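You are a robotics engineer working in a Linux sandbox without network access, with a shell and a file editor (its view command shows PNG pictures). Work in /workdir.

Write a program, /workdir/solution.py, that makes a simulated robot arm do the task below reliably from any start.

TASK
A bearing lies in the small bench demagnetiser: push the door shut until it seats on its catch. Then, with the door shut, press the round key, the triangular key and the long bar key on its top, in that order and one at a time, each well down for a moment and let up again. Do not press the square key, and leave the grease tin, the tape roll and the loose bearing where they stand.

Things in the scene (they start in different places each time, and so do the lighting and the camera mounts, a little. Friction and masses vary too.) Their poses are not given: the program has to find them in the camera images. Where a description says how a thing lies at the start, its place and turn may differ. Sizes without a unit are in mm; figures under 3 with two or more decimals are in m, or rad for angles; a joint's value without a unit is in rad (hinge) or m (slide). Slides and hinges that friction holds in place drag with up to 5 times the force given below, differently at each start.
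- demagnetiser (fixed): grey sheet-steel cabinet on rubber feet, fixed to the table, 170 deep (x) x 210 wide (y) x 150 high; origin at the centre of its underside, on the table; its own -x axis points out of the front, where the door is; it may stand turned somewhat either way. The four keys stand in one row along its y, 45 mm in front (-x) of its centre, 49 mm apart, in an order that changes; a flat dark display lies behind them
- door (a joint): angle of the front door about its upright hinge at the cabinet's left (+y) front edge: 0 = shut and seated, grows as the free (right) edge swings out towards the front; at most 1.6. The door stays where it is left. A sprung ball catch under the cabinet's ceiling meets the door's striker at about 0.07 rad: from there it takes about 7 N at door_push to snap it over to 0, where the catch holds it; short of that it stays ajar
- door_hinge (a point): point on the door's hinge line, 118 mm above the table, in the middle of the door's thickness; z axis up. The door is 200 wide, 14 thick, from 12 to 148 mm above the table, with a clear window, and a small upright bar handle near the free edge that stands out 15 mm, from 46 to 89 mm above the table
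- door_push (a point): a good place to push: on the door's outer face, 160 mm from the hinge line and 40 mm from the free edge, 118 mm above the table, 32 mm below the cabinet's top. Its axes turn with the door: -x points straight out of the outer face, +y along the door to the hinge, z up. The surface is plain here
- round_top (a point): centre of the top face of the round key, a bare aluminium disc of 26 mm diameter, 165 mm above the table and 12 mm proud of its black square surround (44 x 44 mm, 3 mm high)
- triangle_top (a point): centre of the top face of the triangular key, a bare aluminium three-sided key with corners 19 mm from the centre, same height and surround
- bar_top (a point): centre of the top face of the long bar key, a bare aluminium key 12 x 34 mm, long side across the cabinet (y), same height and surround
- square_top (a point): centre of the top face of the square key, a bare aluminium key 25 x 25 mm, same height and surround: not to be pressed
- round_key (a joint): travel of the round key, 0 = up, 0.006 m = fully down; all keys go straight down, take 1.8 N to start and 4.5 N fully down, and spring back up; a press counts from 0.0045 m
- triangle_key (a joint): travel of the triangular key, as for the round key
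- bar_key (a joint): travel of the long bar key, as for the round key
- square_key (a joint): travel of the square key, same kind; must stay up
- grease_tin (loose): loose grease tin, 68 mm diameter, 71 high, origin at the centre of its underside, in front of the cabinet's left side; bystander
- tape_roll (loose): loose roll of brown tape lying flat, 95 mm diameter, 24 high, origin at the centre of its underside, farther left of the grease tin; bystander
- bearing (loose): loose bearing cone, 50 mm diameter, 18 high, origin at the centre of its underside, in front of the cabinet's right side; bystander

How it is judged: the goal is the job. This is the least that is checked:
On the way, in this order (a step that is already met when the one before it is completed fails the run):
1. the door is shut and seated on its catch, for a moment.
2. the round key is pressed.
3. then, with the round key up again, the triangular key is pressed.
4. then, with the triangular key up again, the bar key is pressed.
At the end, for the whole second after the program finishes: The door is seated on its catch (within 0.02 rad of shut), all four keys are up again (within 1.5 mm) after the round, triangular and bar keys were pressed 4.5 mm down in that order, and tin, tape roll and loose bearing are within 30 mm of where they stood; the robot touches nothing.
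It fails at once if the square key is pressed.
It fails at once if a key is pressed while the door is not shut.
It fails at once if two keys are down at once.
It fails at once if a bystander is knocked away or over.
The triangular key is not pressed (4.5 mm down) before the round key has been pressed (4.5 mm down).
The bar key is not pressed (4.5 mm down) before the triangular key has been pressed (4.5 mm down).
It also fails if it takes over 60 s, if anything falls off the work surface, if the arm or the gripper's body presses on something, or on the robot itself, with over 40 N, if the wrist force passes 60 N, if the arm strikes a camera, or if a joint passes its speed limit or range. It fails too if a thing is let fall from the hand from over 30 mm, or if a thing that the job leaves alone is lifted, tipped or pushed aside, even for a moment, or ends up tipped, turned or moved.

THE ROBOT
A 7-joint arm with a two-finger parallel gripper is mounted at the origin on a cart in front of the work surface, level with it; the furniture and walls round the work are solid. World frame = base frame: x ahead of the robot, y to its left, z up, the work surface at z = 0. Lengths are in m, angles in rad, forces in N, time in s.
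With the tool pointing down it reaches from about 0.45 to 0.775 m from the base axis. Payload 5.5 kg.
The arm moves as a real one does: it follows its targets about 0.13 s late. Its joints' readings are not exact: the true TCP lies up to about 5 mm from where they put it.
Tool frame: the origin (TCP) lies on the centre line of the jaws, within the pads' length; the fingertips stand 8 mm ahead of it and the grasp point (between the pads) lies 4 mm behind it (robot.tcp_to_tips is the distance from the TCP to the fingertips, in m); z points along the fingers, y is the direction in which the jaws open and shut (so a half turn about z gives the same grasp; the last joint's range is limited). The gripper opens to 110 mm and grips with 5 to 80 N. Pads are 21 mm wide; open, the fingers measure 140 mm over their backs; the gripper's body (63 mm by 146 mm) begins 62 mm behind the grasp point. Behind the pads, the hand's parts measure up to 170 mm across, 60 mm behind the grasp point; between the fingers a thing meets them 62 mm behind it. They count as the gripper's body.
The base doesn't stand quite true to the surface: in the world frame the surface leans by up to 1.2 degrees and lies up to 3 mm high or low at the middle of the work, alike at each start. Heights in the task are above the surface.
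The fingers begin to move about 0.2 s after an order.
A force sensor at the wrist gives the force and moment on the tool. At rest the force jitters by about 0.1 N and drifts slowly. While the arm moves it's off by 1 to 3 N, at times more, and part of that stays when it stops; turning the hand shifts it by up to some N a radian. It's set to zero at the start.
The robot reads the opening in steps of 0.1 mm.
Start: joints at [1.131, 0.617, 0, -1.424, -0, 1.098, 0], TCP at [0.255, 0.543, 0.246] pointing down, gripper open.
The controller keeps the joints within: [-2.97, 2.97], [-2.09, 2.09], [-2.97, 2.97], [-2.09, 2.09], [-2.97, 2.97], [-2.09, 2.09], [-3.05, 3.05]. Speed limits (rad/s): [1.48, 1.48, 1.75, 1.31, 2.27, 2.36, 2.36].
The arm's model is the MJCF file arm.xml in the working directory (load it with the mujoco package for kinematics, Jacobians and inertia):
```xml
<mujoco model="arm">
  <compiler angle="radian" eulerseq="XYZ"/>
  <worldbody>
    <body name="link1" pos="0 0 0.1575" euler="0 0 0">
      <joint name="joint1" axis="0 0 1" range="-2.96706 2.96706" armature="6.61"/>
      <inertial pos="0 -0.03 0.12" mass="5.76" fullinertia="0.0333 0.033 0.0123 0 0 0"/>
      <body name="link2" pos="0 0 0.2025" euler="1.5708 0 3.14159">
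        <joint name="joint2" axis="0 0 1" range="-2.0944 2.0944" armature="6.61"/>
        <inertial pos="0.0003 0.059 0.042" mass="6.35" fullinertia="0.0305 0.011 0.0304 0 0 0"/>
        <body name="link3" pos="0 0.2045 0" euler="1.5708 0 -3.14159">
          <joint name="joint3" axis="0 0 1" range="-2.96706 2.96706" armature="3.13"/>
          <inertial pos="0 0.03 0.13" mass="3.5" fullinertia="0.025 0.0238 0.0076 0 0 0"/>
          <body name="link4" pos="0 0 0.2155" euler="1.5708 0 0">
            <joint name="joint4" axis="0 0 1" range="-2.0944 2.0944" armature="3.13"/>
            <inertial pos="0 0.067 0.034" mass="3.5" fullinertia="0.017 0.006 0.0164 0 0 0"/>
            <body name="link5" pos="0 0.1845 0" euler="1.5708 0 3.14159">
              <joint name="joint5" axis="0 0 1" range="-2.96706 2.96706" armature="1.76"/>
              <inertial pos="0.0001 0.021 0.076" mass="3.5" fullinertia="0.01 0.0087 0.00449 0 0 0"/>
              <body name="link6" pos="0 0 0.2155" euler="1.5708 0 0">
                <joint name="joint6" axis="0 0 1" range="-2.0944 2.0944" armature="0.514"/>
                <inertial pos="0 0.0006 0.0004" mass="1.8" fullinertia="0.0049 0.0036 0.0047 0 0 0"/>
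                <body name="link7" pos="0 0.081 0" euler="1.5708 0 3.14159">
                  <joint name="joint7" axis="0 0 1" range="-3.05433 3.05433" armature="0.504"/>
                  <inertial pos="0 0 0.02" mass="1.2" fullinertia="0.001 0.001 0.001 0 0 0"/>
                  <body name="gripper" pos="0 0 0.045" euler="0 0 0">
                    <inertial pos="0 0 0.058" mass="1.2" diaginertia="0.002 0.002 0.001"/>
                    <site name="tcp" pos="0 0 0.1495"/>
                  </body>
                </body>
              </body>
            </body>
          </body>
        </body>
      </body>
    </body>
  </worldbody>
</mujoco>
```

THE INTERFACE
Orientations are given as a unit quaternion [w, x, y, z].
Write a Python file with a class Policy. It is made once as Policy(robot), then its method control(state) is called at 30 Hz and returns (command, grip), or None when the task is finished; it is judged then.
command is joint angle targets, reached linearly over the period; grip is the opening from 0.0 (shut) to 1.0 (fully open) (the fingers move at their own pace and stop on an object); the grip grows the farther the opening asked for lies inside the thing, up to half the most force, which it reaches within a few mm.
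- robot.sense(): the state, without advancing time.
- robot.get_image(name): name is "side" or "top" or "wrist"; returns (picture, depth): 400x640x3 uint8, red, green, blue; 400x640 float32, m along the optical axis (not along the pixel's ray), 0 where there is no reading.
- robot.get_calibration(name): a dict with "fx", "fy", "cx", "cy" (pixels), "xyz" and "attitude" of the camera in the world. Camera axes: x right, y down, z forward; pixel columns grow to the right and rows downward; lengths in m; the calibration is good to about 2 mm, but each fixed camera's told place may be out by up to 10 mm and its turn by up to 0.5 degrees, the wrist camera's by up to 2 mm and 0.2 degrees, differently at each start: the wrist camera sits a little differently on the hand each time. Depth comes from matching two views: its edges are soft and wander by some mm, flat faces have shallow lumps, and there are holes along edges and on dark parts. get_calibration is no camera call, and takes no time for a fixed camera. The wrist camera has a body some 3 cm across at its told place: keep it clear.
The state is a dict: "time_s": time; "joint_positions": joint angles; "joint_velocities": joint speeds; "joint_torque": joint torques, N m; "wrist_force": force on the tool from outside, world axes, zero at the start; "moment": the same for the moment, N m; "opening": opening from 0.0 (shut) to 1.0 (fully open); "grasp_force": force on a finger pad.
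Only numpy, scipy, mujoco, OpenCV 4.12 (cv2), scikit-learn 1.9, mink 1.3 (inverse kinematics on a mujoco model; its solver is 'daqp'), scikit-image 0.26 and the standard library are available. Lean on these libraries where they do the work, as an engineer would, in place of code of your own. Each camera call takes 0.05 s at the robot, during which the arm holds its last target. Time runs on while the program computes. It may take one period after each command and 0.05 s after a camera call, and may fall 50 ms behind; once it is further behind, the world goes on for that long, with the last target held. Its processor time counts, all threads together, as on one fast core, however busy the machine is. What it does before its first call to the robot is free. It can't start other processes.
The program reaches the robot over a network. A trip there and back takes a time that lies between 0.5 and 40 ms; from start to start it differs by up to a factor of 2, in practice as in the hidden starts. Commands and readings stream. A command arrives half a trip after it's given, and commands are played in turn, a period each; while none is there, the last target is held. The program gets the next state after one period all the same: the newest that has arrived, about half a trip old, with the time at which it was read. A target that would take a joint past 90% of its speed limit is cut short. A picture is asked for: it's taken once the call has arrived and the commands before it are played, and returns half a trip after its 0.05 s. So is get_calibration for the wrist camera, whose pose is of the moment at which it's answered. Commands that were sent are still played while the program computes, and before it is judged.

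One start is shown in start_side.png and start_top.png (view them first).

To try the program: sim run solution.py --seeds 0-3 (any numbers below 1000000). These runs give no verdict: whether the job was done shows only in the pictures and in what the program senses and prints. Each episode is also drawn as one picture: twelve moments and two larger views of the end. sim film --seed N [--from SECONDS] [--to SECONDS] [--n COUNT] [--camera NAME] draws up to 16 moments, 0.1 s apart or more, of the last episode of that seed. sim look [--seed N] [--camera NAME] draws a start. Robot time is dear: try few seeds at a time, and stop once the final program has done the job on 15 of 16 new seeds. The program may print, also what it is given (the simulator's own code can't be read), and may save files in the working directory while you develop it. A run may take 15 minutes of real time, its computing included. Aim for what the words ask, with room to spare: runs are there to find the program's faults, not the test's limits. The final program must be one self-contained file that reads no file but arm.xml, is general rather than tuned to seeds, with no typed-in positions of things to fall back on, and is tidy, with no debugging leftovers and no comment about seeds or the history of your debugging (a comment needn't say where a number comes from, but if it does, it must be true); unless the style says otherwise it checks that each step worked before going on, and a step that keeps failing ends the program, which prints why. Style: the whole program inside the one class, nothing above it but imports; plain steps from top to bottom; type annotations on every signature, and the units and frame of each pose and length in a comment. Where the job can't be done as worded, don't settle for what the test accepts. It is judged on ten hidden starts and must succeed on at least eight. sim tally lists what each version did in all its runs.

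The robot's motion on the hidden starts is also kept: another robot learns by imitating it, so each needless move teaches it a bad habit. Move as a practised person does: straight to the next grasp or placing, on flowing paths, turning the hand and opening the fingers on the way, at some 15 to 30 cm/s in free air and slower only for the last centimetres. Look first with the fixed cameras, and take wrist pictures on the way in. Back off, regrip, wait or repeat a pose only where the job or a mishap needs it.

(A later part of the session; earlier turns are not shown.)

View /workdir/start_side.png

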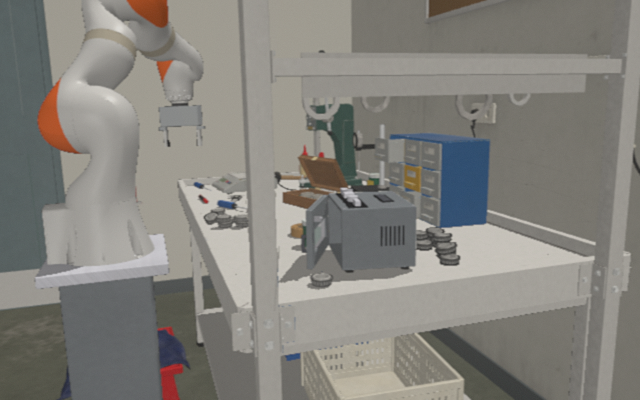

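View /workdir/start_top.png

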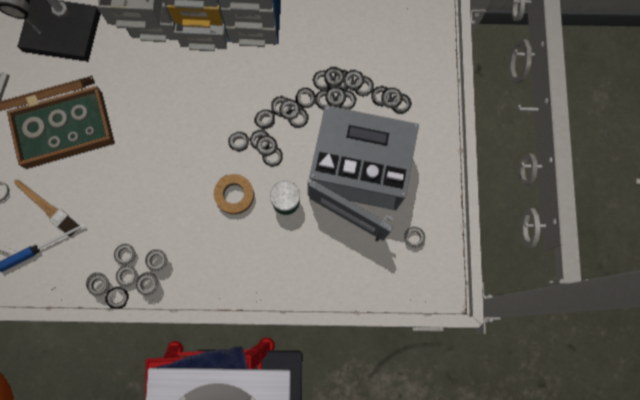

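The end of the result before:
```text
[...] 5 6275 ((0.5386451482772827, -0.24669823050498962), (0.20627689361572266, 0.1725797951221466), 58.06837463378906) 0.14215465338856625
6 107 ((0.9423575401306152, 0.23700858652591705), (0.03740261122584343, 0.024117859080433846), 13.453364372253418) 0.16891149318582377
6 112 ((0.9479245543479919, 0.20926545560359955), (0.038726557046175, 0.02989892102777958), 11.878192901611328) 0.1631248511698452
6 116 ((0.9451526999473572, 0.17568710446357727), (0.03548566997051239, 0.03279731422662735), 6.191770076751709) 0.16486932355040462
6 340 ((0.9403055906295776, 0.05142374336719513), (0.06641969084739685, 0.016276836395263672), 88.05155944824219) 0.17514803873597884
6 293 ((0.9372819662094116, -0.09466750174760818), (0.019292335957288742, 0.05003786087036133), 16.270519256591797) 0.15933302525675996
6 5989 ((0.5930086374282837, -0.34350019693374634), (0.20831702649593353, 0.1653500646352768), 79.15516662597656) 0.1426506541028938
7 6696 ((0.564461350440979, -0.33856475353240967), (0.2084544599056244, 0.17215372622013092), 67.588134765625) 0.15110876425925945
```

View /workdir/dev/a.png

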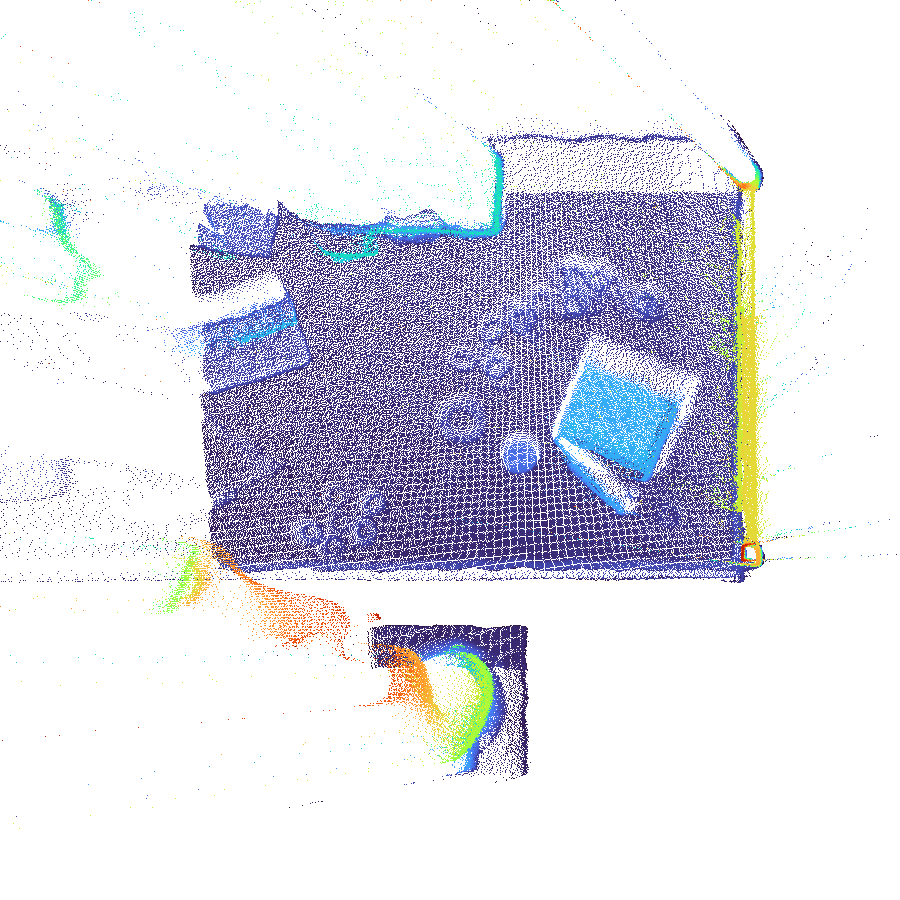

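```bash
cd /workdir; cat > dev/p0.py <<'E'
import itertools, time, pickle, os
import cv2, mink, mujoco, numpy as np
from scipy.ndimage import gaussian_filter1d
from scipy.spatial.transform import Rotation
from sklearn.linear_model import RANSACRegressor
class Policy:
    DT=1/30
    HINGE=np.array([-0.092,0.100])
    def __init__(self, robot):
        self.robot=robot
        self.model=mujoco.MjModel.from_xml_path('arm.xml')
        self.arm=mink.Configuration(self.model); self.probe=mink.Configuration(self.model)
        self.hand=mink.FrameTask('tcp','site',position_cost=1.0,orientation_cost=0.02)
        self.posture=mink.PostureTask(self.model,cost=[0,0,0.01,0,0,0,0]); self.posture.set_target(np.zeros(7))
        self.limits=[mink.ConfigurationLimit(self.model,gain=0.1,min_distance_from_limits=0.04)]
        self.log=[];self.pics=[]
        self.script=self.run()
    def control(self,state):
        self.state=state
        q=next(self.script,None)
        if q is None:
            pickle.dump(dict(log=self.log,pics=self.pics,frame=self.frame),open(f'/workdir/dev/r_{self.tag}.pkl','wb')); print(self.tag); return None
        self.log.append((state,q,self.target)); return q,0.0
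    def tcp(self,q):
        self.probe.update(q); return self.probe.get_transform_frame_to_world('tcp','site').as_matrix()
    def cloud(self,d,c):
        v,u=np.mgrid[:400,:640]
        P=np.dstack([(u-c['cx'])/c['fx']*d,(v-c['cy'])/c['fy']*d,d])
        return P@Rotation.from_quat(c['attitude'],scalar_first=True).as_matrix().T+c['xyz']
    def rot(self,a): return Rotation.from_rotvec([0,0,a]).as_matrix()
    def local(self,p): return (p-self.frame[:3])@self.rot(self.frame[3])
    def cmd(self,pose):
        self.target=pose
        p=self.frame[:3]+self.rot(self.frame[3])@pose[:3]
        R=self.rot(self.frame[3]+pose[3])@np.diag([-1.,1,-1])
        self.hand.set_target(mink.SE3.from_rotation_and_translation(mink.SO3.from_matrix(R),p))
        for _ in range(2):
            self.arm.integrate_inplace(mink.solve_ik(self.arm,[self.hand,self.posture],self.DT,'daqp',damping=1e-8,limits=self.limits),self.DT)
        return self.arm.q.copy()
    def flow(self,legs,s=3):
        P=np.array([self.target]+[l[0] for l in legs]);v=np.array([l[1] for l in legs])
        T=np.r_[0,np.cumsum(np.linalg.norm(np.diff(P[:,:3],axis=0),axis=1)/v)]
        t=np.arange(-2*s*self.DT,T[-1]+(2*s+1)*self.DT,self.DT)
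        return gaussian_filter1d(np.column_stack([np.interp(t,T,c) for c in P.T]),s,axis=0,mode='nearest',truncate=2)
    def door(self,a,gap=0):
        return np.r_[np.r_[self.HINGE,0.12]+self.rot(-a)@[-0.0175-gap,-0.16,0],-a]
    def pic(self,name):
        s0=self.state; im=self.robot.get_image('wrist'); s1=self.robot.sense()
        self.pics.append((name,im,s0,s1))
    def run(self):
        wc=self.robot.get_calibration('wrist')
        im,d=self.robot.get_image('top');c=self.robot.get_calibration('top');P=self.cloud(d,c)
        self.pics.append(('start',(im,d),c,wc,self.state))
        self.tag=f"{c['xyz'][0]*1e4:.0f}"
        k=((d>0)&(P[...,2]>.125)&(P[...,2]<.19)).astype('u1')
        k=cv2.morphologyEx(k,cv2.MORPH_CLOSE,np.ones((3,3)))
        k=cv2.morphologyEx(k,cv2.MORPH_OPEN,cv2.getStructuringElement(cv2.MORPH_ELLIPSE,(17,17)))
        n,l,s,_=cv2.connectedComponentsWithStats(k);j=1+np.argmax(s[1:,4]);Q=P[(l==j)&(d>0)]
        (x,y),(w,h),a=cv2.minAreaRect(Q[:,:2].astype('f4'));a=np.radians(a+(90 if w>h else 0));a=(a+np.pi/2)%np.pi-np.pi/2
        self.frame=np.array([x,y,np.median(Q[:,2])-.15,a]);L=self.local(P[d>0])
        L=L[(abs(L[:,2]-.145)<.012)];D=L[:,:2]-self.HINGE;r=np.linalg.norm(D,axis=1);an=np.arctan2(-D[:,0],-D[:,1])
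        th=np.median(an[(r>.08)&(r<.17)&(an>0)&(an<1.7)]);print(self.frame,th)
        self.frame[2]=0
        q=self.state['joint_positions'];self.arm.update(q);T=self.tcp(q)
        self.target=np.r_[self.local(T[:3,3]),np.arctan2(-T[1,0],-T[0,0])-a]
        look=np.array([-.115,.02,.26,0]);w=self.frame[:3]+self.rot(a)@look[:3]
        legs=[]
        for f in np.linspace(0,1,20)[1:]:
            az=(1-f)*np.arctan2(T[1,3],T[0,3])+f*np.arctan2(w[1],w[0]);r=(1-f)*np.hypot(*T[:2,3])+f*np.hypot(*w[:2])
            legs.append((np.r_[self.local(np.array([r*np.cos(az),r*np.sin(az),(1-f)*T[2,3]+f*w[2]])),(1-f)*self.target[3]],.3))
        for p in self.flow(legs): yield self.cmd(p)
        self.pic('lookmoving')
        for i in range(15): yield self.cmd(p)
        self.pic('look')
        legs=[(self.door(th,.035)+[0,0,.07,0],.2),(self.door(th,.035),.2)]+[(self.door(b),.1) for b in np.linspace(th,.2,5)]+[(self.door(b),.02) for b in np.linspace(.19,-.15,10)]
        f0=None
        for i,p in enumerate(self.flow(legs)):
            if i==5: self.pic('moving')
            yield self.cmd(p)
            if self.state['wrist_force']@self.rot(a)[:,0]<-14: break
        for i in range(10): yield self.cmd(p)
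        self.pic('seated')
        for i,p in enumerate(self.flow([(p+[-.015,0,0,0],.1),(p+[-.015,0,.05,0],.1)])): yield self.cmd(p)
        self.pic('mid')
        for i,p in enumerate(self.flow([(p+[0,0,.035,0],.1)])): yield self.cmd(p)
        self.pic('high')
        for p in self.flow([(np.array([-.045,-.0245,.205,0]),.1),(np.array([-.045,-.0245,.19,0]),.1),(np.array([-.045,-.0245,.15,0]),.02)]):
            yield self.cmd(p)
            if self.state['wrist_force'][2]>9: break
        for i in range(10): yield self.cmd(p)
        self.pic('key')
        for p in self.flow([(p+[0,0,.05,0],.1)]): yield self.cmd(p)
E
sim run dev/p0.py --seeds 0-1; ls pics dev
```

```text
seed 0: stopped at 12.96 s: the force at the wrist passed 60 N (12.96 s)
  peaks (forces smoothed over 0.04 s; joint_speed as a share of its limit): {'wrist_N': 60.13, 'joint_speed': 0.36}
  printed:
    [ 0.58830696 -0.32957923  0.0070423  -0.05846264] 0.47485835371753116
seed 1: stopped at 12.64 s: the force at the wrist passed 60 N (12.64 s, 0.05 s of it while the program computed)
  peaks (forces smoothed over 0.04 s; joint_speed as a share of its limit): {'wrist_N': 60.35, 'joint_speed': 0.39}
  printed:
    [ 0.56357002 -0.27831319 -0.00769875 -0.28375129] 0.37482600548436606
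seed 0 drawn, picture: /workdir/pics/film_10_0.png
seed 1 drawn, picture: /workdir/pics/film_10_1.png
2 run
dev:
a.png
b.png
g0.pkl
g1.pkl
g2.pkl
g3.pkl
g4.pkl
g5.pkl
g6.pkl
g7.pkl
geo.py
grab.py
p0.py
v.py
w.png

pics:
film_10_0.png
film_10_1.png
```

View /workdir/pics/film_10_0.png

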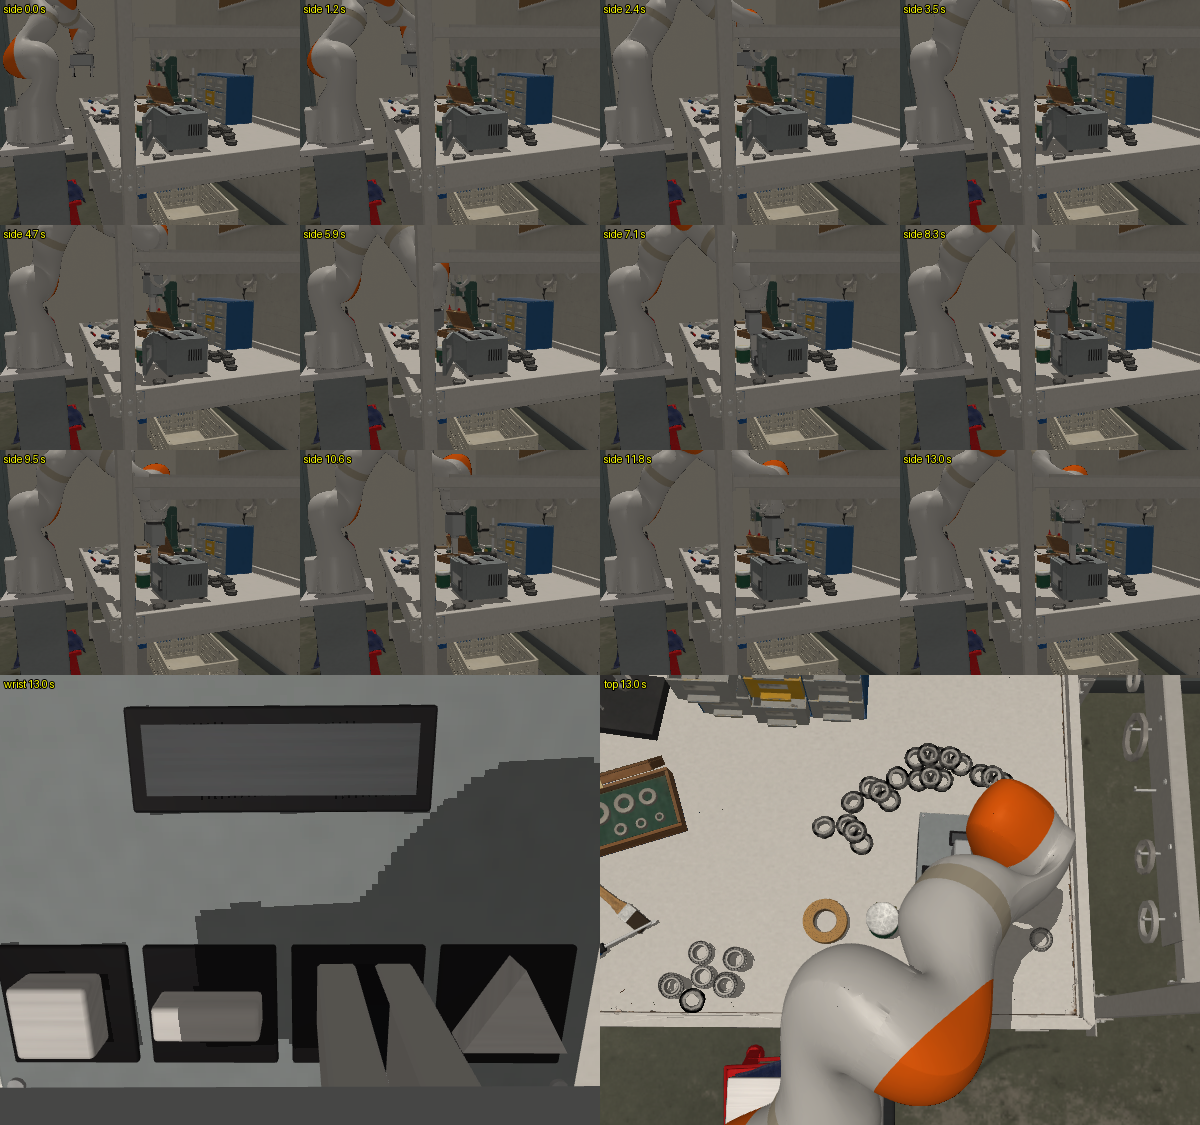

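```bash
cd /workdir; python - <<'E'
s=open('dev/p0.py').read()
s=s.replace(".19,0]),.1),(np.array([-.045,-.0245,.15,0]),.02)",".182,0]),.05),(np.array([-.045,-.0245,.15,0]),.006)").replace("[2]>9","[2]>7")
s=s.replace("for i in range(10): yield self.cmd(p)\n        self.pic('seated')","for i in range(10): yield self.cmd(p)\n        self.pic('seated')")
open('dev/p0.py','w').write(s)
E
sim run dev/p0.py --seeds 0-1; cat > dev/lg.py <<'E'
import pickle,sys,numpy as np,mujoco
from scipy.spatial.transform import Rotation as R
np.set_printoptions(precision=1,suppress=True,linewidth=200)
m=mujoco.MjModel.from_xml_path('arm.xml');d=mujoco.MjData(m)
r=pickle.load(open(sys.argv[1],'rb'));f=r['frame'];Rz=R.from_rotvec([0,0,f[3]]).as_matrix()
def fk(q): d.qpos=q;mujoco.mj_kinematics(m,d);return (d.site_xpos[0]-f[:3])@Rz*1e3
for s,q,t in r['log']:
    if float(sys.argv[2])<s['time_s']<float(sys.argv[3]): print(f"{s['time_s']:.3f}",fk(q),fk(s['joint_positions']),s['wrist_force']@Rz)
E
ls dev
```

```text
seed 0: ran (16.53 s)
  peaks (forces smoothed over 0.04 s; joint_speed as a share of its limit): {'wrist_N': 55.32, 'joint_speed': 0.36}
  printed:
    [ 0.58830696 -0.32957923  0.0070423  -0.05846264] 0.47485835371753116
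    2574
seed 1: ran (16.43 s)
  peaks (forces smoothed over 0.04 s; joint_speed as a share of its limit): {'wrist_N': 26.69, 'joint_speed': 0.39}
  printed:
    [ 0.56357002 -0.27831319 -0.00769875 -0.28375129] 0.37482600548436606
    2522
seed 0 drawn, picture: /workdir/pics/film_12_0.png
seed 1 drawn, picture: /workdir/pics/film_12_1.png
2 run
a.png
b.png
g0.pkl
g1.pkl
g2.pkl
g3.pkl
g4.pkl
g5.pkl
g6.pkl
g7.pkl
geo.py
grab.py
lg.py
p0.py
r_2522.pkl
r_2574.pkl
v.py
w.png
```

```bash
cd /workdir; python dev/lg.py dev/r_2574.pkl 6 9.6;python dev/lg.py dev/r_2574.pkl 12.3 16.5 | awk 'NR%2'; echo;  python dev/lg.py dev/r_2522.pkl 7 9.2; python dev/lg.py dev/r_2522.pkl 13.5 15.8 | awk 'NR%2'
python - <<'E'
import pickle,cv2,numpy as np
rows=[]
for t in('2574','2522'):
    r=pickle.load(open(f'dev/r_{t}.pkl','rb'));A=[]
    for n,(im,d),s0,s1 in r['pics'][1:]:
        print(n,s0['time_s'],s1['time_s'])
        if n in('lookmoving','seated','mid','high'):A.append(im[...,::-1])
    rows.append(np.vstack(A))
cv2.imwrite('dev/a.png',np.hstack(rows))
E
```

View /workdir/dev/a.png

```text
6.025 [-180.3  -34.8  120. ] [-194.5  -27.2  120.7] [ 3.4 -4.7  0.5]
6.058 [-177.4  -36.4  120. ] [-191.6  -28.7  120.4] [ 4.2 -5.  -0.3]
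6.092 [-174.5  -38.   120. ] [-188.7  -30.3  120.3] [ 4.1 -4.5 -0.2]
6.125 [-171.6  -39.6  120. ] [-185.8  -31.9  120.2] [ 3.3 -4.8 -0. ]
6.158 [-168.6  -41.2  120. ] [-182.9  -33.4  120.1] [ 2.8 -5.2  0.4]
6.192 [-165.7  -42.7  120. ] [-180.   -35.   120.1] [ 3.4 -6.1  0.4]
6.225 [-162.7  -44.2  120. ] [-177.1  -36.6  120. ] [-1.8 -4.9  2.9]
6.258 [-159.7  -45.7  120. ] [-174.3  -38.1  120. ] [ 0.8 -4.7  0.8]
6.292 [-156.7  -47.   120. ] [-171.3  -39.7  120. ] [ 1.6 -5.2  1.2]
6.325 [-153.8  -48.3  120. ] [-168.4  -41.2  120. ] [ 1.3 -4.2  2. ]
6.358 [-151.   -49.5  120. ] [-165.4  -42.7  120. ] [ 2.4 -3.7  0.3]
6.392 [-148.3  -50.5  120. ] [-162.5  -44.2  120. ] [ 2.5 -3.4 -0.1]
6.425 [-146.   -51.4  120. ] [-159.5  -45.6  120. ] [ 1.5 -3.4 -0.9]
6.458 [-143.9  -52.2  120. ] [-156.6  -46.9  120. ] [ 2.7 -3.5 -0.6]
6.492 [-142.1  -52.8  120. ] [-153.8  -48.1  120. ] [ 1.4 -3.2 -1.2]
6.525 [-140.7  -53.3  120. ] [-151.1  -49.3  120. ] [ 2.1 -4.7 -0.1]
6.558 [-139.6  -53.7  120. ] [-148.6  -50.3  120. ] [ 1.2 -5.  -0.1]
6.592 [-138.6  -54.   120. ] [-146.3  -51.1  119.9] [ 2.7 -3.8 -0.8]
6.625 [-137.9  -54.2  120. ] [-144.4  -51.9  119.9] [ 2.8 -3.1  0.3]
6.658 [-137.2  -54.5  120. ] [-142.7  -52.5  119.9] [ 4.7 -2.9  0. ]
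6.692 [-136.5  -54.6  120. ] [-141.3  -53.   119.9] [ 4.8 -2.8  0.5]
6.725 [-135.9  -54.8  120. ] [-140.1  -53.4  119.9] [ 3.5 -3.   0.5]
6.758 [-135.2  -55.   120. ] [-139.1  -53.7  119.9] [ 2.6 -3.1  0.3]
6.792 [-134.6  -55.2  120. ] [-138.2  -54.   119.9] [ 2.6 -3.2 -0.1]
6.825 [-134.   -55.4  120. ] [-137.4  -54.3  119.9] [ 3.2 -3.   0.1]
6.858 [-133.3  -55.5  120. ] [-136.7  -54.5  119.9] [ 3.  -2.8  0.7]
6.892 [-132.7  -55.7  120. ] [-136.   -54.7  119.9] [ 2.7 -2.8  0.9]
6.925 [-132.   -55.9  120. ] [-135.3  -54.9  119.9] [ 1.8 -2.4  0.8]
6.958 [-131.4  -56.   120. ] [-134.7  -55.1  119.9] [ 2.1 -2.9  0.4]
6.992 [-130.7  -56.2  120. ] [-134.   -55.3  120. ] [ 2.6 -2.7  0.3]
7.025 [-130.1  -56.4  120. ] [-133.3  -55.4  120. ] [ 2.6 -3.   0. ]
7.058 [-129.4  -56.5  120. ] [-132.7  -55.6  119.9] [ 2.2 -2.7  0.4]
7.092 [-128.8  -56.7  120. ] [-132.1  -55.8  119.9] [ 2.1 -2.2  0.5]
7.125 [-128.1  -56.8  120. ] [-131.4  -55.9  120. ] [ 2.1 -2.1  0.9]
7.158 [-127.5  -57.   120. ] [-130.8  -56.1  120. ] [ 2.7 -1.7  1.2]
7.192 [-126.8  -57.1  120. ] [-130.1  -56.3  120. ] [ 2.4 -2.2  0.7]
7.225 [-126.2  -57.3  120. ] [-129.5  -56.4  120. ] [ 2.6 -2.2 -0.1]
7.258 [-125.5  -57.4  120. ] [-128.9  -56.6  120. ] [-1.2 -0.7  0.8]
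7.292 [-124.9  -57.5  120. ] [-128.4  -56.6  119.9] [-6.8 -0.6  4.5]
7.325 [-124.2  -57.7  120. ] [-128.1  -56.7  119.9] [-8.5  0.8  7.2]
7.358 [-123.6  -57.8  120. ] [-127.5  -56.9  119.9] [-6.5  1.2  6.9]
7.392 [-122.9  -57.9  120. ] [-126.8  -57.   119.9] [-5.6  1.8  6.5]
7.425 [-122.3  -58.1  120. ] [-126.   -57.1  119.9] [-4.5  1.8  4.5]
7.458 [-121.6  -58.2  120. ] [-125.3  -57.2  119.9] [-1.8  1.7  3.4]
7.492 [-121.   -58.3  120. ] [-124.5  -57.3  119.9] [-1.2  0.9  3. ]
7.525 [-120.3  -58.4  120. ] [-123.9  -57.5  119.9] [-1.1  1.1  1.4]
7.558 [-119.6  -58.5  120. ] [-123.2  -57.6  119.9] [-0.2  0.6  0.7]
7.592 [-119.   -58.6  120. ] [-122.5  -57.8  119.9] [ 0.4 -0.4  0.2]
7.625 [-118.3  -58.8  120. ] [-121.8  -57.9  119.9] [ 0.7 -0.9 -0.6]
7.658 [-117.7  -58.9  120. ] [-121.1  -58.1  119.9] [ 1.2 -1.7 -0.1]
7.692 [-117.  -59.  120.] [-120.4  -58.3  119.9] [ 1.7 -1.9 -0. ]
7.725 [-116.4  -59.1  120. ] [-119.7  -58.4  119.9] [ 2.1 -1.9 -0.8]
7.758 [-115.7  -59.2  120. ] [-119.   -58.6  119.9] [ 2.7 -2.4  0.2]
7.792 [-115.   -59.3  120. ] [-118.3  -58.7  120. ] [-2.3 -0.6  1.5]
7.825 [-114.4  -59.4  120. ] [-118.1  -58.7  119.9] [-11.5  -0.6   7.5]
7.858 [-114.4  -59.4  120. ] [-117.9  -58.8  119.9] [-18.7   0.9  13.2]
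7.892 [-114.4  -59.4  120. ] [-117.8  -58.9  119.8] [-26.4   2.6  17.8]
7.925 [-114.4  -59.4  120. ] [-117.6  -58.9  119.8] [-33.3   4.1  22.3]
7.958 [-114.4  -59.4  120. ] [-117.5  -59.   119.8] [-37.4   4.7  24.7]
7.992 [-114.4  -59.4  120. ] [-117.5  -59.   119.8] [-40.    5.   26.3]
8.025 [-114.4  -59.4  120. ] [-117.4  -59.   119.8] [-41.1   5.7  27. ]
8.058 [-114.4  -59.4  120. ] [-117.4  -59.   119.8] [-41.8   6.1  27.6]
8.092 [-114.4  -59.4  120. ] [-117.4  -59.   119.8] [-42.3   6.3  28. ]
8.125 [-114.4  -59.4  120. ] [-117.4  -59.   119.8] [-42.6   6.4  28.1]
8.158 [-114.4  -59.4  120. ] [-117.4  -59.   119.8] [-42.7   6.4  28.1]
8.192 [-114.4  -59.4  120. ] [-117.4  -59.   119.8] [-42.7   6.5  28.3]
8.292 [-114.4  -59.4  120. ] [-117.4  -59.   119.8] [-42.8   6.5  28.2]
8.325 [-114.6  -59.4  120. ] [-117.4  -59.   119.8] [-42.9   6.3  28.2]
8.358 [-115.   -59.4  120. ] [-117.4  -59.   119.8] [-42.8   6.3  28.2]
8.392 [-115.6  -59.4  120. ] [-117.4  -59.1  119.8] [-42.2   6.2  28. ]
8.425 [-116.6  -59.4  120. ] [-117.4  -59.1  119.8] [-40.6   5.7  27.1]
8.458 [-117.9  -59.4  120.1] [-117.5  -59.1  119.8] [-37.7   5.2  25.4]
8.492 [-119.5  -59.4  120.4] [-117.6  -59.1  119.8] [-31.9   4.8  22.2]
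8.525 [-121.4  -59.4  120.9] [-117.8  -59.1  119.8] [-23.2   4.3  16.5]
8.558 [-123.2  -59.4  121.7] [-118.   -59.1  119.9] [-10.8   2.6   7.4]
8.592 [-125.   -59.4  123. ] [-118.4  -59.1  120. ] [ 3.1 -1.7 -2.2]
8.625 [-126.5  -59.4  124.6] [-119.   -59.2  120.3] [ 5.  -4.5 -0.9]
8.658 [-127.6  -59.4  126.7] [-120.3  -59.3  120.8] [ 4.4 -4.8 -1.2]
8.692 [-128.5  -59.4  129.3] [-121.8  -59.3  121.5] [ 3.7 -3.7 -0.9]
8.725 [-129.   -59.4  132.1] [-123.5  -59.3  122.5] [ 4.4 -3.3 -0.2]
8.758 [-129.2  -59.4  135.1] [-125.   -59.3  123.9] [ 4.8 -2.9 -0.9]
8.792 [-129.3  -59.4  138.4] [-126.2  -59.3  125.6] [ 4.2 -3.3 -1. ]
8.825 [-129.4  -59.4  141.7] [-127.2  -59.3  127.8] [ 3.2 -3.  -2.4]
8.858 [-129.4  -59.4  145. ] [-128.   -59.4  130.3] [ 2.5 -3.4 -2. ]
8.892 [-129.4  -59.4  148.3] [-128.5  -59.4  133. ] [ 3.  -4.3 -0.9]
8.925 [-129.4  -59.4  151.6] [-128.9  -59.4  135.9] [ 2.6 -3.7  0.2]
8.958 [-129.4  -59.4  154.9] [-129.1  -59.4  139. ] [ 3.  -4.6 -0.5]
8.992 [-129.4  -59.4  157.9] [-129.2  -59.4  142.2] [ 3.3 -4.6  1. ]
9.025 [-129.4  -59.4  160.7] [-129.2  -59.4  145.4] [ 3.6 -3.8  0.8]
9.058 [-129.4  -59.4  163.3] [-129.3  -59.4  148.7] [ 2.6 -4.2  0.3]
9.092 [-129.4  -59.4  165.4] [-129.3  -59.4  151.9] [ 2.9 -4.5  0.8]
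9.125 [-129.4  -59.4  167. ] [-129.3  -59.4  155. ] [ 4.1 -3.7  1. ]
9.158 [-129.4  -59.4  168.3] [-129.3  -59.4  157.8] [ 4.2 -3.3  0.7]
9.192 [-129.4  -59.4  169.1] [-129.3  -59.4  160.5] [ 4.2 -4.4  0.3]
9.225 [-129.4  -59.4  169.6] [-129.3  -59.4  162.8] [ 3.3 -3.6 -0.2]
9.258 [-129.4  -59.4  169.9] [-129.3  -59.4  164.8] [ 4.  -3.5  1. ]
9.292 [-129.4  -59.4  170. ] [-129.3  -59.4  166.4] [ 4.1 -3.5  0.3]
9.325 [-129.4  -59.4  170. ] [-129.3  -59.4  167.6] [ 4.1 -3.2  0.6]
9.358 [-129.4  -59.4  170. ] [-129.3  -59.4  168.4] [ 4.1 -3.   0.4]
9.458 [-129.4  -59.4  170.1] [-129.3  -59.4  169.7] [ 3.6 -3.6  0.1]
9.492 [-129.4  -59.4  170.2] [-129.4  -59.4  169.8] [ 3.5 -3.5 -0.1]
9.525 [-129.4  -59.4  170.6] [-129.4  -59.4  169.9] [ 3.8 -3.4 -0.4]
9.558 [-129.4  -59.4  171.2] [-129.4  -59.4  170. ] [ 3.9 -3.4 -0.4]
9.592 [-129.4  -59.4  172.2] [-129.4  -59.4  170.1] [ 4.  -3.5 -0.2]
12.325 [-45.  -24.5 179.2] [-45.  -24.5 180.2] [ 3.5 -2.9  0. ]
12.392 [-45.  -24.5 178.8] [-45.  -24.5 179.8] [ 3.3 -3.  -0. ]
12.458 [-45.  -24.5 178.4] [-45.  -24.5 179.4] [ 3.3 -3.   0.2]
12.525 [-45.  -24.5 178. ] [-45.  -24.5 179. ] [ 3.7 -2.8  0.1]
12.592 [-45.  -24.5 177.6] [-45.  -24.5 178.6] [ 3.7 -2.9  0. ]
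12.658 [-45.  -24.5 177.2] [-45.  -24.5 178.2] [ 3.8 -3.3  0.2]
12.725 [-45.  -24.5 176.8] [-45.  -24.5 177.8] [ 3.8 -3.2  0.1]
12.792 [-45.  -24.5 176.4] [-45.  -24.5 177.4] [ 3.6 -2.9  0. ]
12.858 [-45.  -24.5 176. ] [-45.  -24.5 177. ] [ 3.4 -3.   1.7]
12.925 [-45.  -24.5 175.6] [-45.  -24.5 176.7] [ 3.5 -3.3  1.9]
12.992 [-45.  -24.5 175.2] [-45.  -24.5 176.3] [ 3.4 -3.5  2.2]
13.058 [-45.  -24.5 174.8] [-45.  -24.5 175.9] [ 3.5 -3.1  2.5]
13.125 [-45.  -24.5 174.4] [-45.  -24.5 175.5] [ 3.3 -3.2  2.8]
13.192 [-45.  -24.5 174. ] [-45.  -24.5 175.1] [ 3.3 -3.   2.9]
13.258 [-45.  -24.5 173.6] [-45.  -24.5 174.7] [ 3.1 -3.2  2.8]
13.325 [-45.  -24.5 173.2] [-45.  -24.5 174.3] [ 3.2 -3.6  3. ]
13.392 [-45.  -24.5 172.8] [-45.  -24.5 173.9] [ 3.2 -3.4  3.2]
13.458 [-45.  -24.5 172.4] [-45.  -24.6 173.6] [ 2.8 -3.1  3.7]
13.525 [-45.  -24.5 172. ] [-45.  -24.6 173.2] [ 2.7 -3.   3.5]
13.592 [-45.  -24.5 171.6] [-44.9 -24.6 172.8] [ 3.  -3.3  3.5]
13.658 [-45.  -24.5 171.2] [-45.  -24.6 172.4] [ 3.  -3.6  3.8]
13.725 [-45.  -24.5 170.8] [-45.  -24.6 172. ] [ 2.7 -3.4  3.9]
13.792 [-45.  -24.5 170.4] [-44.9 -24.6 171.6] [ 2.9 -3.8  4.4]
13.858 [-45.  -24.5 170. ] [-44.9 -24.6 171.2] [ 2.8 -3.4  4.4]
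13.925 [-45.  -24.5 170. ] [-44.9 -24.6 170.9] [ 1.1 -2.6 13. ]
13.992 [-45.  -24.5 170. ] [-44.9 -24.6 170.8] [-0.5 -1.5 18.1]
14.058 [-45.  -24.5 170. ] [-44.9 -24.7 170.8] [-1.  -1.1 19.4]
14.125 [-45.  -24.5 170. ] [-44.9 -24.7 170.8] [-1.2 -1.  19.9]
14.192 [-45.  -24.5 170. ] [-44.9 -24.7 170.8] [-1.3 -1.1 20.1]
14.325 [-45.  -24.5 170.1] [-44.9 -24.7 170.8] [-1.2 -0.9 20.1]
14.392 [-45.  -24.5 170.6] [-44.9 -24.7 170.8] [-1.3 -1.  19.9]
14.458 [-45.  -24.5 172.3] [-44.9 -24.6 170.8] [-1.  -1.2 17.3]
14.525 [-45.  -24.5 175.6] [-44.9 -24.6 171.1] [ 1.7 -2.3  5.9]
14.592 [-45.  -24.5 180.6] [-45.  -24.6 172.2] [ 3.3 -3.2  2.9]
14.658 [-45.  -24.5 186.8] [-45.  -24.5 174.9] [ 2.9 -3.4  1.5]
14.725 [-45.  -24.5 193.4] [-45.  -24.5 179. ] [ 3.5 -4.1 -0.7]
14.792 [-45.  -24.5 200. ] [-45.  -24.5 184.4] [ 3.8 -3.4  0.1]
14.858 [-45.  -24.5 206.5] [-45.  -24.5 190.6] [ 2.8 -3.8 -1.3]
14.925 [-45.  -24.5 212.1] [-45.  -24.5 197.1] [ 3.7 -4.3 -0.9]
14.992 [-45.  -24.5 216.4] [-45.  -24.5 203.5] [ 2.9 -3.5  0.1]
15.058 [-45.  -24.5 218.8] [-44.9 -24.5 209.3] [ 3.3 -3.2  1.3]
15.125 [-45.  -24.5 219.8] [-44.9 -24.5 213.9] [ 3.1 -3.   0.7]
15.192 [-45.  -24.5 220. ] [-44.9 -24.5 217.1] [ 4.3 -2.9  1.1]

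7.008 [-119.9  -58.5  120. ] [-123.2  -58.   120. ] [-6.  -1.7  0.1]
7.042 [-119.3  -58.6  120. ] [-122.6  -58.1  120. ] [-5.4 -1.2  0. ]
7.075 [-118.6  -58.7  120. ] [-121.9  -58.2  120. ] [-5.7 -1.5  0.9]
7.108 [-117.9  -58.8  120. ] [-121.3  -58.3  120. ] [-6.3 -0.9  0.6]
7.142 [-117.3  -58.9  120. ] [-120.6  -58.4  120. ] [-6.  -1.   0.4]
7.175 [-116.6  -59.   120. ] [-120.   -58.6  120. ] [-6.4 -1.4 -0.1]
7.208 [-116.   -59.1  120. ] [-119.3  -58.7  120. ] [-6.  -1.8 -0.3]
7.242 [-115.3  -59.2  120. ] [-118.6  -58.8  120. ] [-5.7 -2.2 -0.3]
7.275 [-114.6  -59.3  120. ] [-118.   -58.9  120. ] [-5.3 -2.4 -0.1]
7.308 [-114.   -59.4  120. ] [-117.3  -59.   120. ] [-5.9 -2.3  0.3]
7.342 [-113.3  -59.5  120. ] [-116.7  -59.1  120. ] [-6.1 -2.1  0.4]
7.375 [-112.7  -59.6  120. ] [-116.   -59.2  120. ] [-5.9 -2.2  0.5]
7.408 [-112.   -59.7  120. ] [-115.3  -59.3  120. ] [-5.6 -2.4  0.4]
7.442 [-111.3  -59.8  120. ] [-114.7  -59.4  120. ] [-5.8 -1.5  0.7]
7.475 [-110.7  -59.8  120. ] [-114.   -59.5  120. ] [-5.5 -1.8  1. ]
7.508 [-110.   -59.9  120. ] [-113.4  -59.6  120. ] [-5.5 -2.4  0.7]
7.542 [-109.4  -60.   120. ] [-112.7  -59.7  120. ] [-6.1 -2.   0.5]
7.575 [-108.7  -60.1  120. ] [-112.1  -59.8  120. ] [-5.8 -2.   0.2]
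7.608 [-108.   -60.1  120. ] [-111.4  -59.8  120. ] [-8.6 -2.7  0.5]
7.642 [-108.   -60.1  120. ] [-111.   -59.9  119.9] [-14.7  -2.9   4.8]
7.675 [-108.   -60.1  120. ] [-110.6  -60.   119.9] [-16.6  -3.1   7.6]
7.708 [-108.   -60.1  120. ] [-110.   -60.1  119.9] [-12.9  -3.    6.2]
7.742 [-108.   -60.1  120. ] [-109.4  -60.2  119.9] [-10.   -3.7   5. ]
7.775 [-108.   -60.1  120. ] [-109.   -60.3  120. ] [-8.7 -3.9  3.2]
7.808 [-108.   -60.1  120. ] [-108.7  -60.3  120. ] [-8.4 -3.6  2.5]
7.842 [-108.   -60.1  120. ] [-108.5  -60.3  120. ] [-8.3 -3.6  2. ]
7.875 [-108.   -60.1  120. ] [-108.4  -60.3  120. ] [-7.9 -3.5  1.5]
7.908 [-108.   -60.1  120. ] [-108.4  -60.3  120. ] [-7.8 -3.7  1.5]
7.942 [-108.   -60.1  120. ] [-108.4  -60.3  120. ] [-7.8 -3.8  1.7]
7.975 [-108.   -60.1  120. ] [-108.3  -60.3  120. ] [-7.8 -3.7  1.6]
8.067 [-108.1  -60.1  120. ] [-108.3  -60.3  120. ] [-7.9 -3.6  1.6]
8.100 [-108.3  -60.1  120. ] [-108.3  -60.3  120. ] [-7.9 -3.8  1.6]
8.133 [-108.6  -60.1  120. ] [-108.3  -60.3  120. ] [-7.8 -3.7  1.5]
8.167 [-109.3  -60.1  120. ] [-108.3  -60.3  120. ] [-7.3 -3.7  1.3]
8.200 [-110.2  -60.1  120. ] [-108.4  -60.4  120. ] [-5.9 -2.3  0.2]
8.233 [-111.6  -60.1  120.1] [-108.5  -60.3  120. ] [-4.1 -1.  -0.3]
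8.267 [-113.2  -60.1  120.4] [-108.7  -60.2  120. ] [-3.5 -0.7  0.1]
8.300 [-115.   -60.1  120.9] [-109.2  -60.1  120. ] [-3.7 -0.4  0.5]
8.333 [-116.9  -60.1  121.7] [-110.   -60.1  120. ] [-3.3 -1.   0. ]
8.367 [-118.6  -60.1  123. ] [-111.   -60.1  120.2] [-3.5 -0.9  0.2]
8.400 [-120.1  -60.1  124.6] [-112.3  -60.1  120.4] [-2.8 -0.7  0.1]
8.433 [-121.3  -60.1  126.7] [-113.9  -60.1  120.8] [-3.4 -0.5 -0.5]
8.467 [-122.1  -60.1  129.3] [-115.5  -60.1  121.5] [-3.6 -0.7 -1.2]
8.500 [-122.6  -60.1  132.1] [-117.1  -60.1  122.5] [-3.9 -0.7 -1.2]
8.533 [-122.9  -60.1  135.1] [-118.6  -60.1  123.9] [-4.8 -0.7 -1.1]
8.567 [-123.   -60.1  138.4] [-119.9  -60.1  125.7] [-4.3 -0.5 -1.4]
8.600 [-123.   -60.1  141.7] [-120.9  -60.1  127.8] [-5.2  0.2 -1.5]
8.633 [-123.   -60.1  145. ] [-121.6  -60.1  130.3] [-4.4 -0.3 -0.6]
8.667 [-123.   -60.1  148.3] [-122.1  -60.1  133. ] [-4.9 -0.6 -1.1]
8.700 [-123.   -60.1  151.6] [-122.5  -60.1  135.9] [-3.9 -0.8 -1.3]
8.733 [-123.   -60.1  154.9] [-122.7  -60.1  139. ] [-3.2 -1.  -0.9]
8.767 [-123.   -60.1  157.9] [-122.8  -60.1  142.2] [-3.4 -0.6 -0.3]
8.800 [-123.   -60.1  160.7] [-122.9  -60.1  145.4] [-3.2 -1.2 -0.3]
8.833 [-123.   -60.1  163.3] [-122.9  -60.1  148.7] [-3.  -1.2  0. ]
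8.867 [-123.   -60.1  165.4] [-122.9  -60.1  151.9] [-4.1 -1.7 -0. ]
8.900 [-123.   -60.1  167. ] [-122.9  -60.1  154.9] [-4.3 -1.7 -1.1]
8.933 [-123.   -60.1  168.3] [-122.9  -60.1  157.8] [-4.8 -0.7 -0.7]
8.967 [-123.   -60.1  169.1] [-122.9  -60.2  160.5] [-3.9 -1.4  0.3]
9.000 [-123.   -60.1  169.6] [-122.9  -60.2  162.8] [-3.8 -1.2  0.1]
9.033 [-123.   -60.1  169.9] [-122.9  -60.2  164.8] [-3.6 -1.2  0.2]
9.067 [-123.   -60.1  170. ] [-122.9  -60.2  166.3] [-3.5 -0.7  0.6]
9.100 [-123.   -60.1  170. ] [-122.9  -60.2  167.6] [-3.6 -1.3  0.5]
9.133 [-123.   -60.1  170. ] [-122.9  -60.2  168.4] [-4.  -0.9  0.9]
13.533 [-45.  -24.5 170.3] [-45.  -24.5 171.4] [-4.6 -0.8  4. ]
13.600 [-45.  -24.5 169.9] [-45.  -24.5 171. ] [-4.5 -1.2  4.1]
13.667 [-45.  -24.5 169.5] [-44.9 -24.5 170.6] [-4.2 -0.8  4.2]
13.733 [-45.  -24.5 169.1] [-44.9 -24.6 170.2] [-4.6 -0.8  4.3]
13.800 [-45.  -24.5 168.9] [-44.9 -24.6 169.9] [-6.6 -0.5 12.4]
13.867 [-45.  -24.5 168.9] [-44.9 -24.6 169.7] [-9.3  0.5 20.3]
13.933 [-45.  -24.5 168.9] [-44.9 -24.6 169.7] [-10.8   0.8  23.9]
14.000 [-45.  -24.5 168.9] [-44.9 -24.6 169.7] [-11.2   0.9  24.9]
14.067 [-45.  -24.5 168.9] [-44.9 -24.6 169.7] [-11.4   0.9  25.3]
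14.133 [-45.  -24.5 168.9] [-44.9 -24.6 169.7] [-11.5   1.   25.3]
14.258 [-45.  -24.5 169.1] [-44.9 -24.6 169.7] [-11.5   0.9  25.4]
14.325 [-45.  -24.5 170.1] [-44.9 -24.6 169.7] [-11.4   1.   24.5]
14.392 [-45.  -24.5 172.6] [-44.9 -24.6 169.8] [-9.4  0.3 17.1]
14.458 [-45.  -24.5 176.8] [-45.  -24.6 170.3] [-5.1 -0.3  3. ]
14.525 [-45.  -24.5 182.5] [-45.  -24.5 172.2] [-4.7 -0.4  2.5]
14.592 [-45.  -24.5 188.9] [-45.  -24.5 175.6] [-4.3 -0.3  0.5]
14.658 [-45.  -24.5 195.6] [-45.  -24.5 180.5] [-3.  -0.7 -0.4]
14.725 [-45.  -24.5 202.2] [-45.  -24.5 186.3] [-4.1 -0.9 -0.2]
14.792 [-45.  -24.5 208.3] [-45.  -24.5 192.7] [-2.6 -1.1 -0.1]
14.858 [-45.  -24.5 213.3] [-45.  -24.5 199.2] [-3.6 -0.9  1.4]
14.925 [-45.  -24.5 216.7] [-44.9 -24.5 205.4] [-3.7 -1.3  0.1]
14.992 [-45.  -24.5 218.3] [-44.9 -24.5 210.6] [-3.7 -1.   1.4]
15.058 [-45.  -24.5 218.8] [-44.9 -24.5 214.6] [-3.8 -0.2  1.1]
lookmoving 3.8083 3.8667
look 4.3667 4.4333
moving 4.6 4.6583
seated 8.1917 8.2583
mid 9.3583 9.425
high 10.225 10.2917
key 14.225 14.2917
lookmoving 3.4667 3.525
look 4.025 4.0833
moving 4.25 4.3083
seated 7.975 8.0333
mid 9.1333 9.2
high 10.0 10.0667
key 14.1333 14.1917
```

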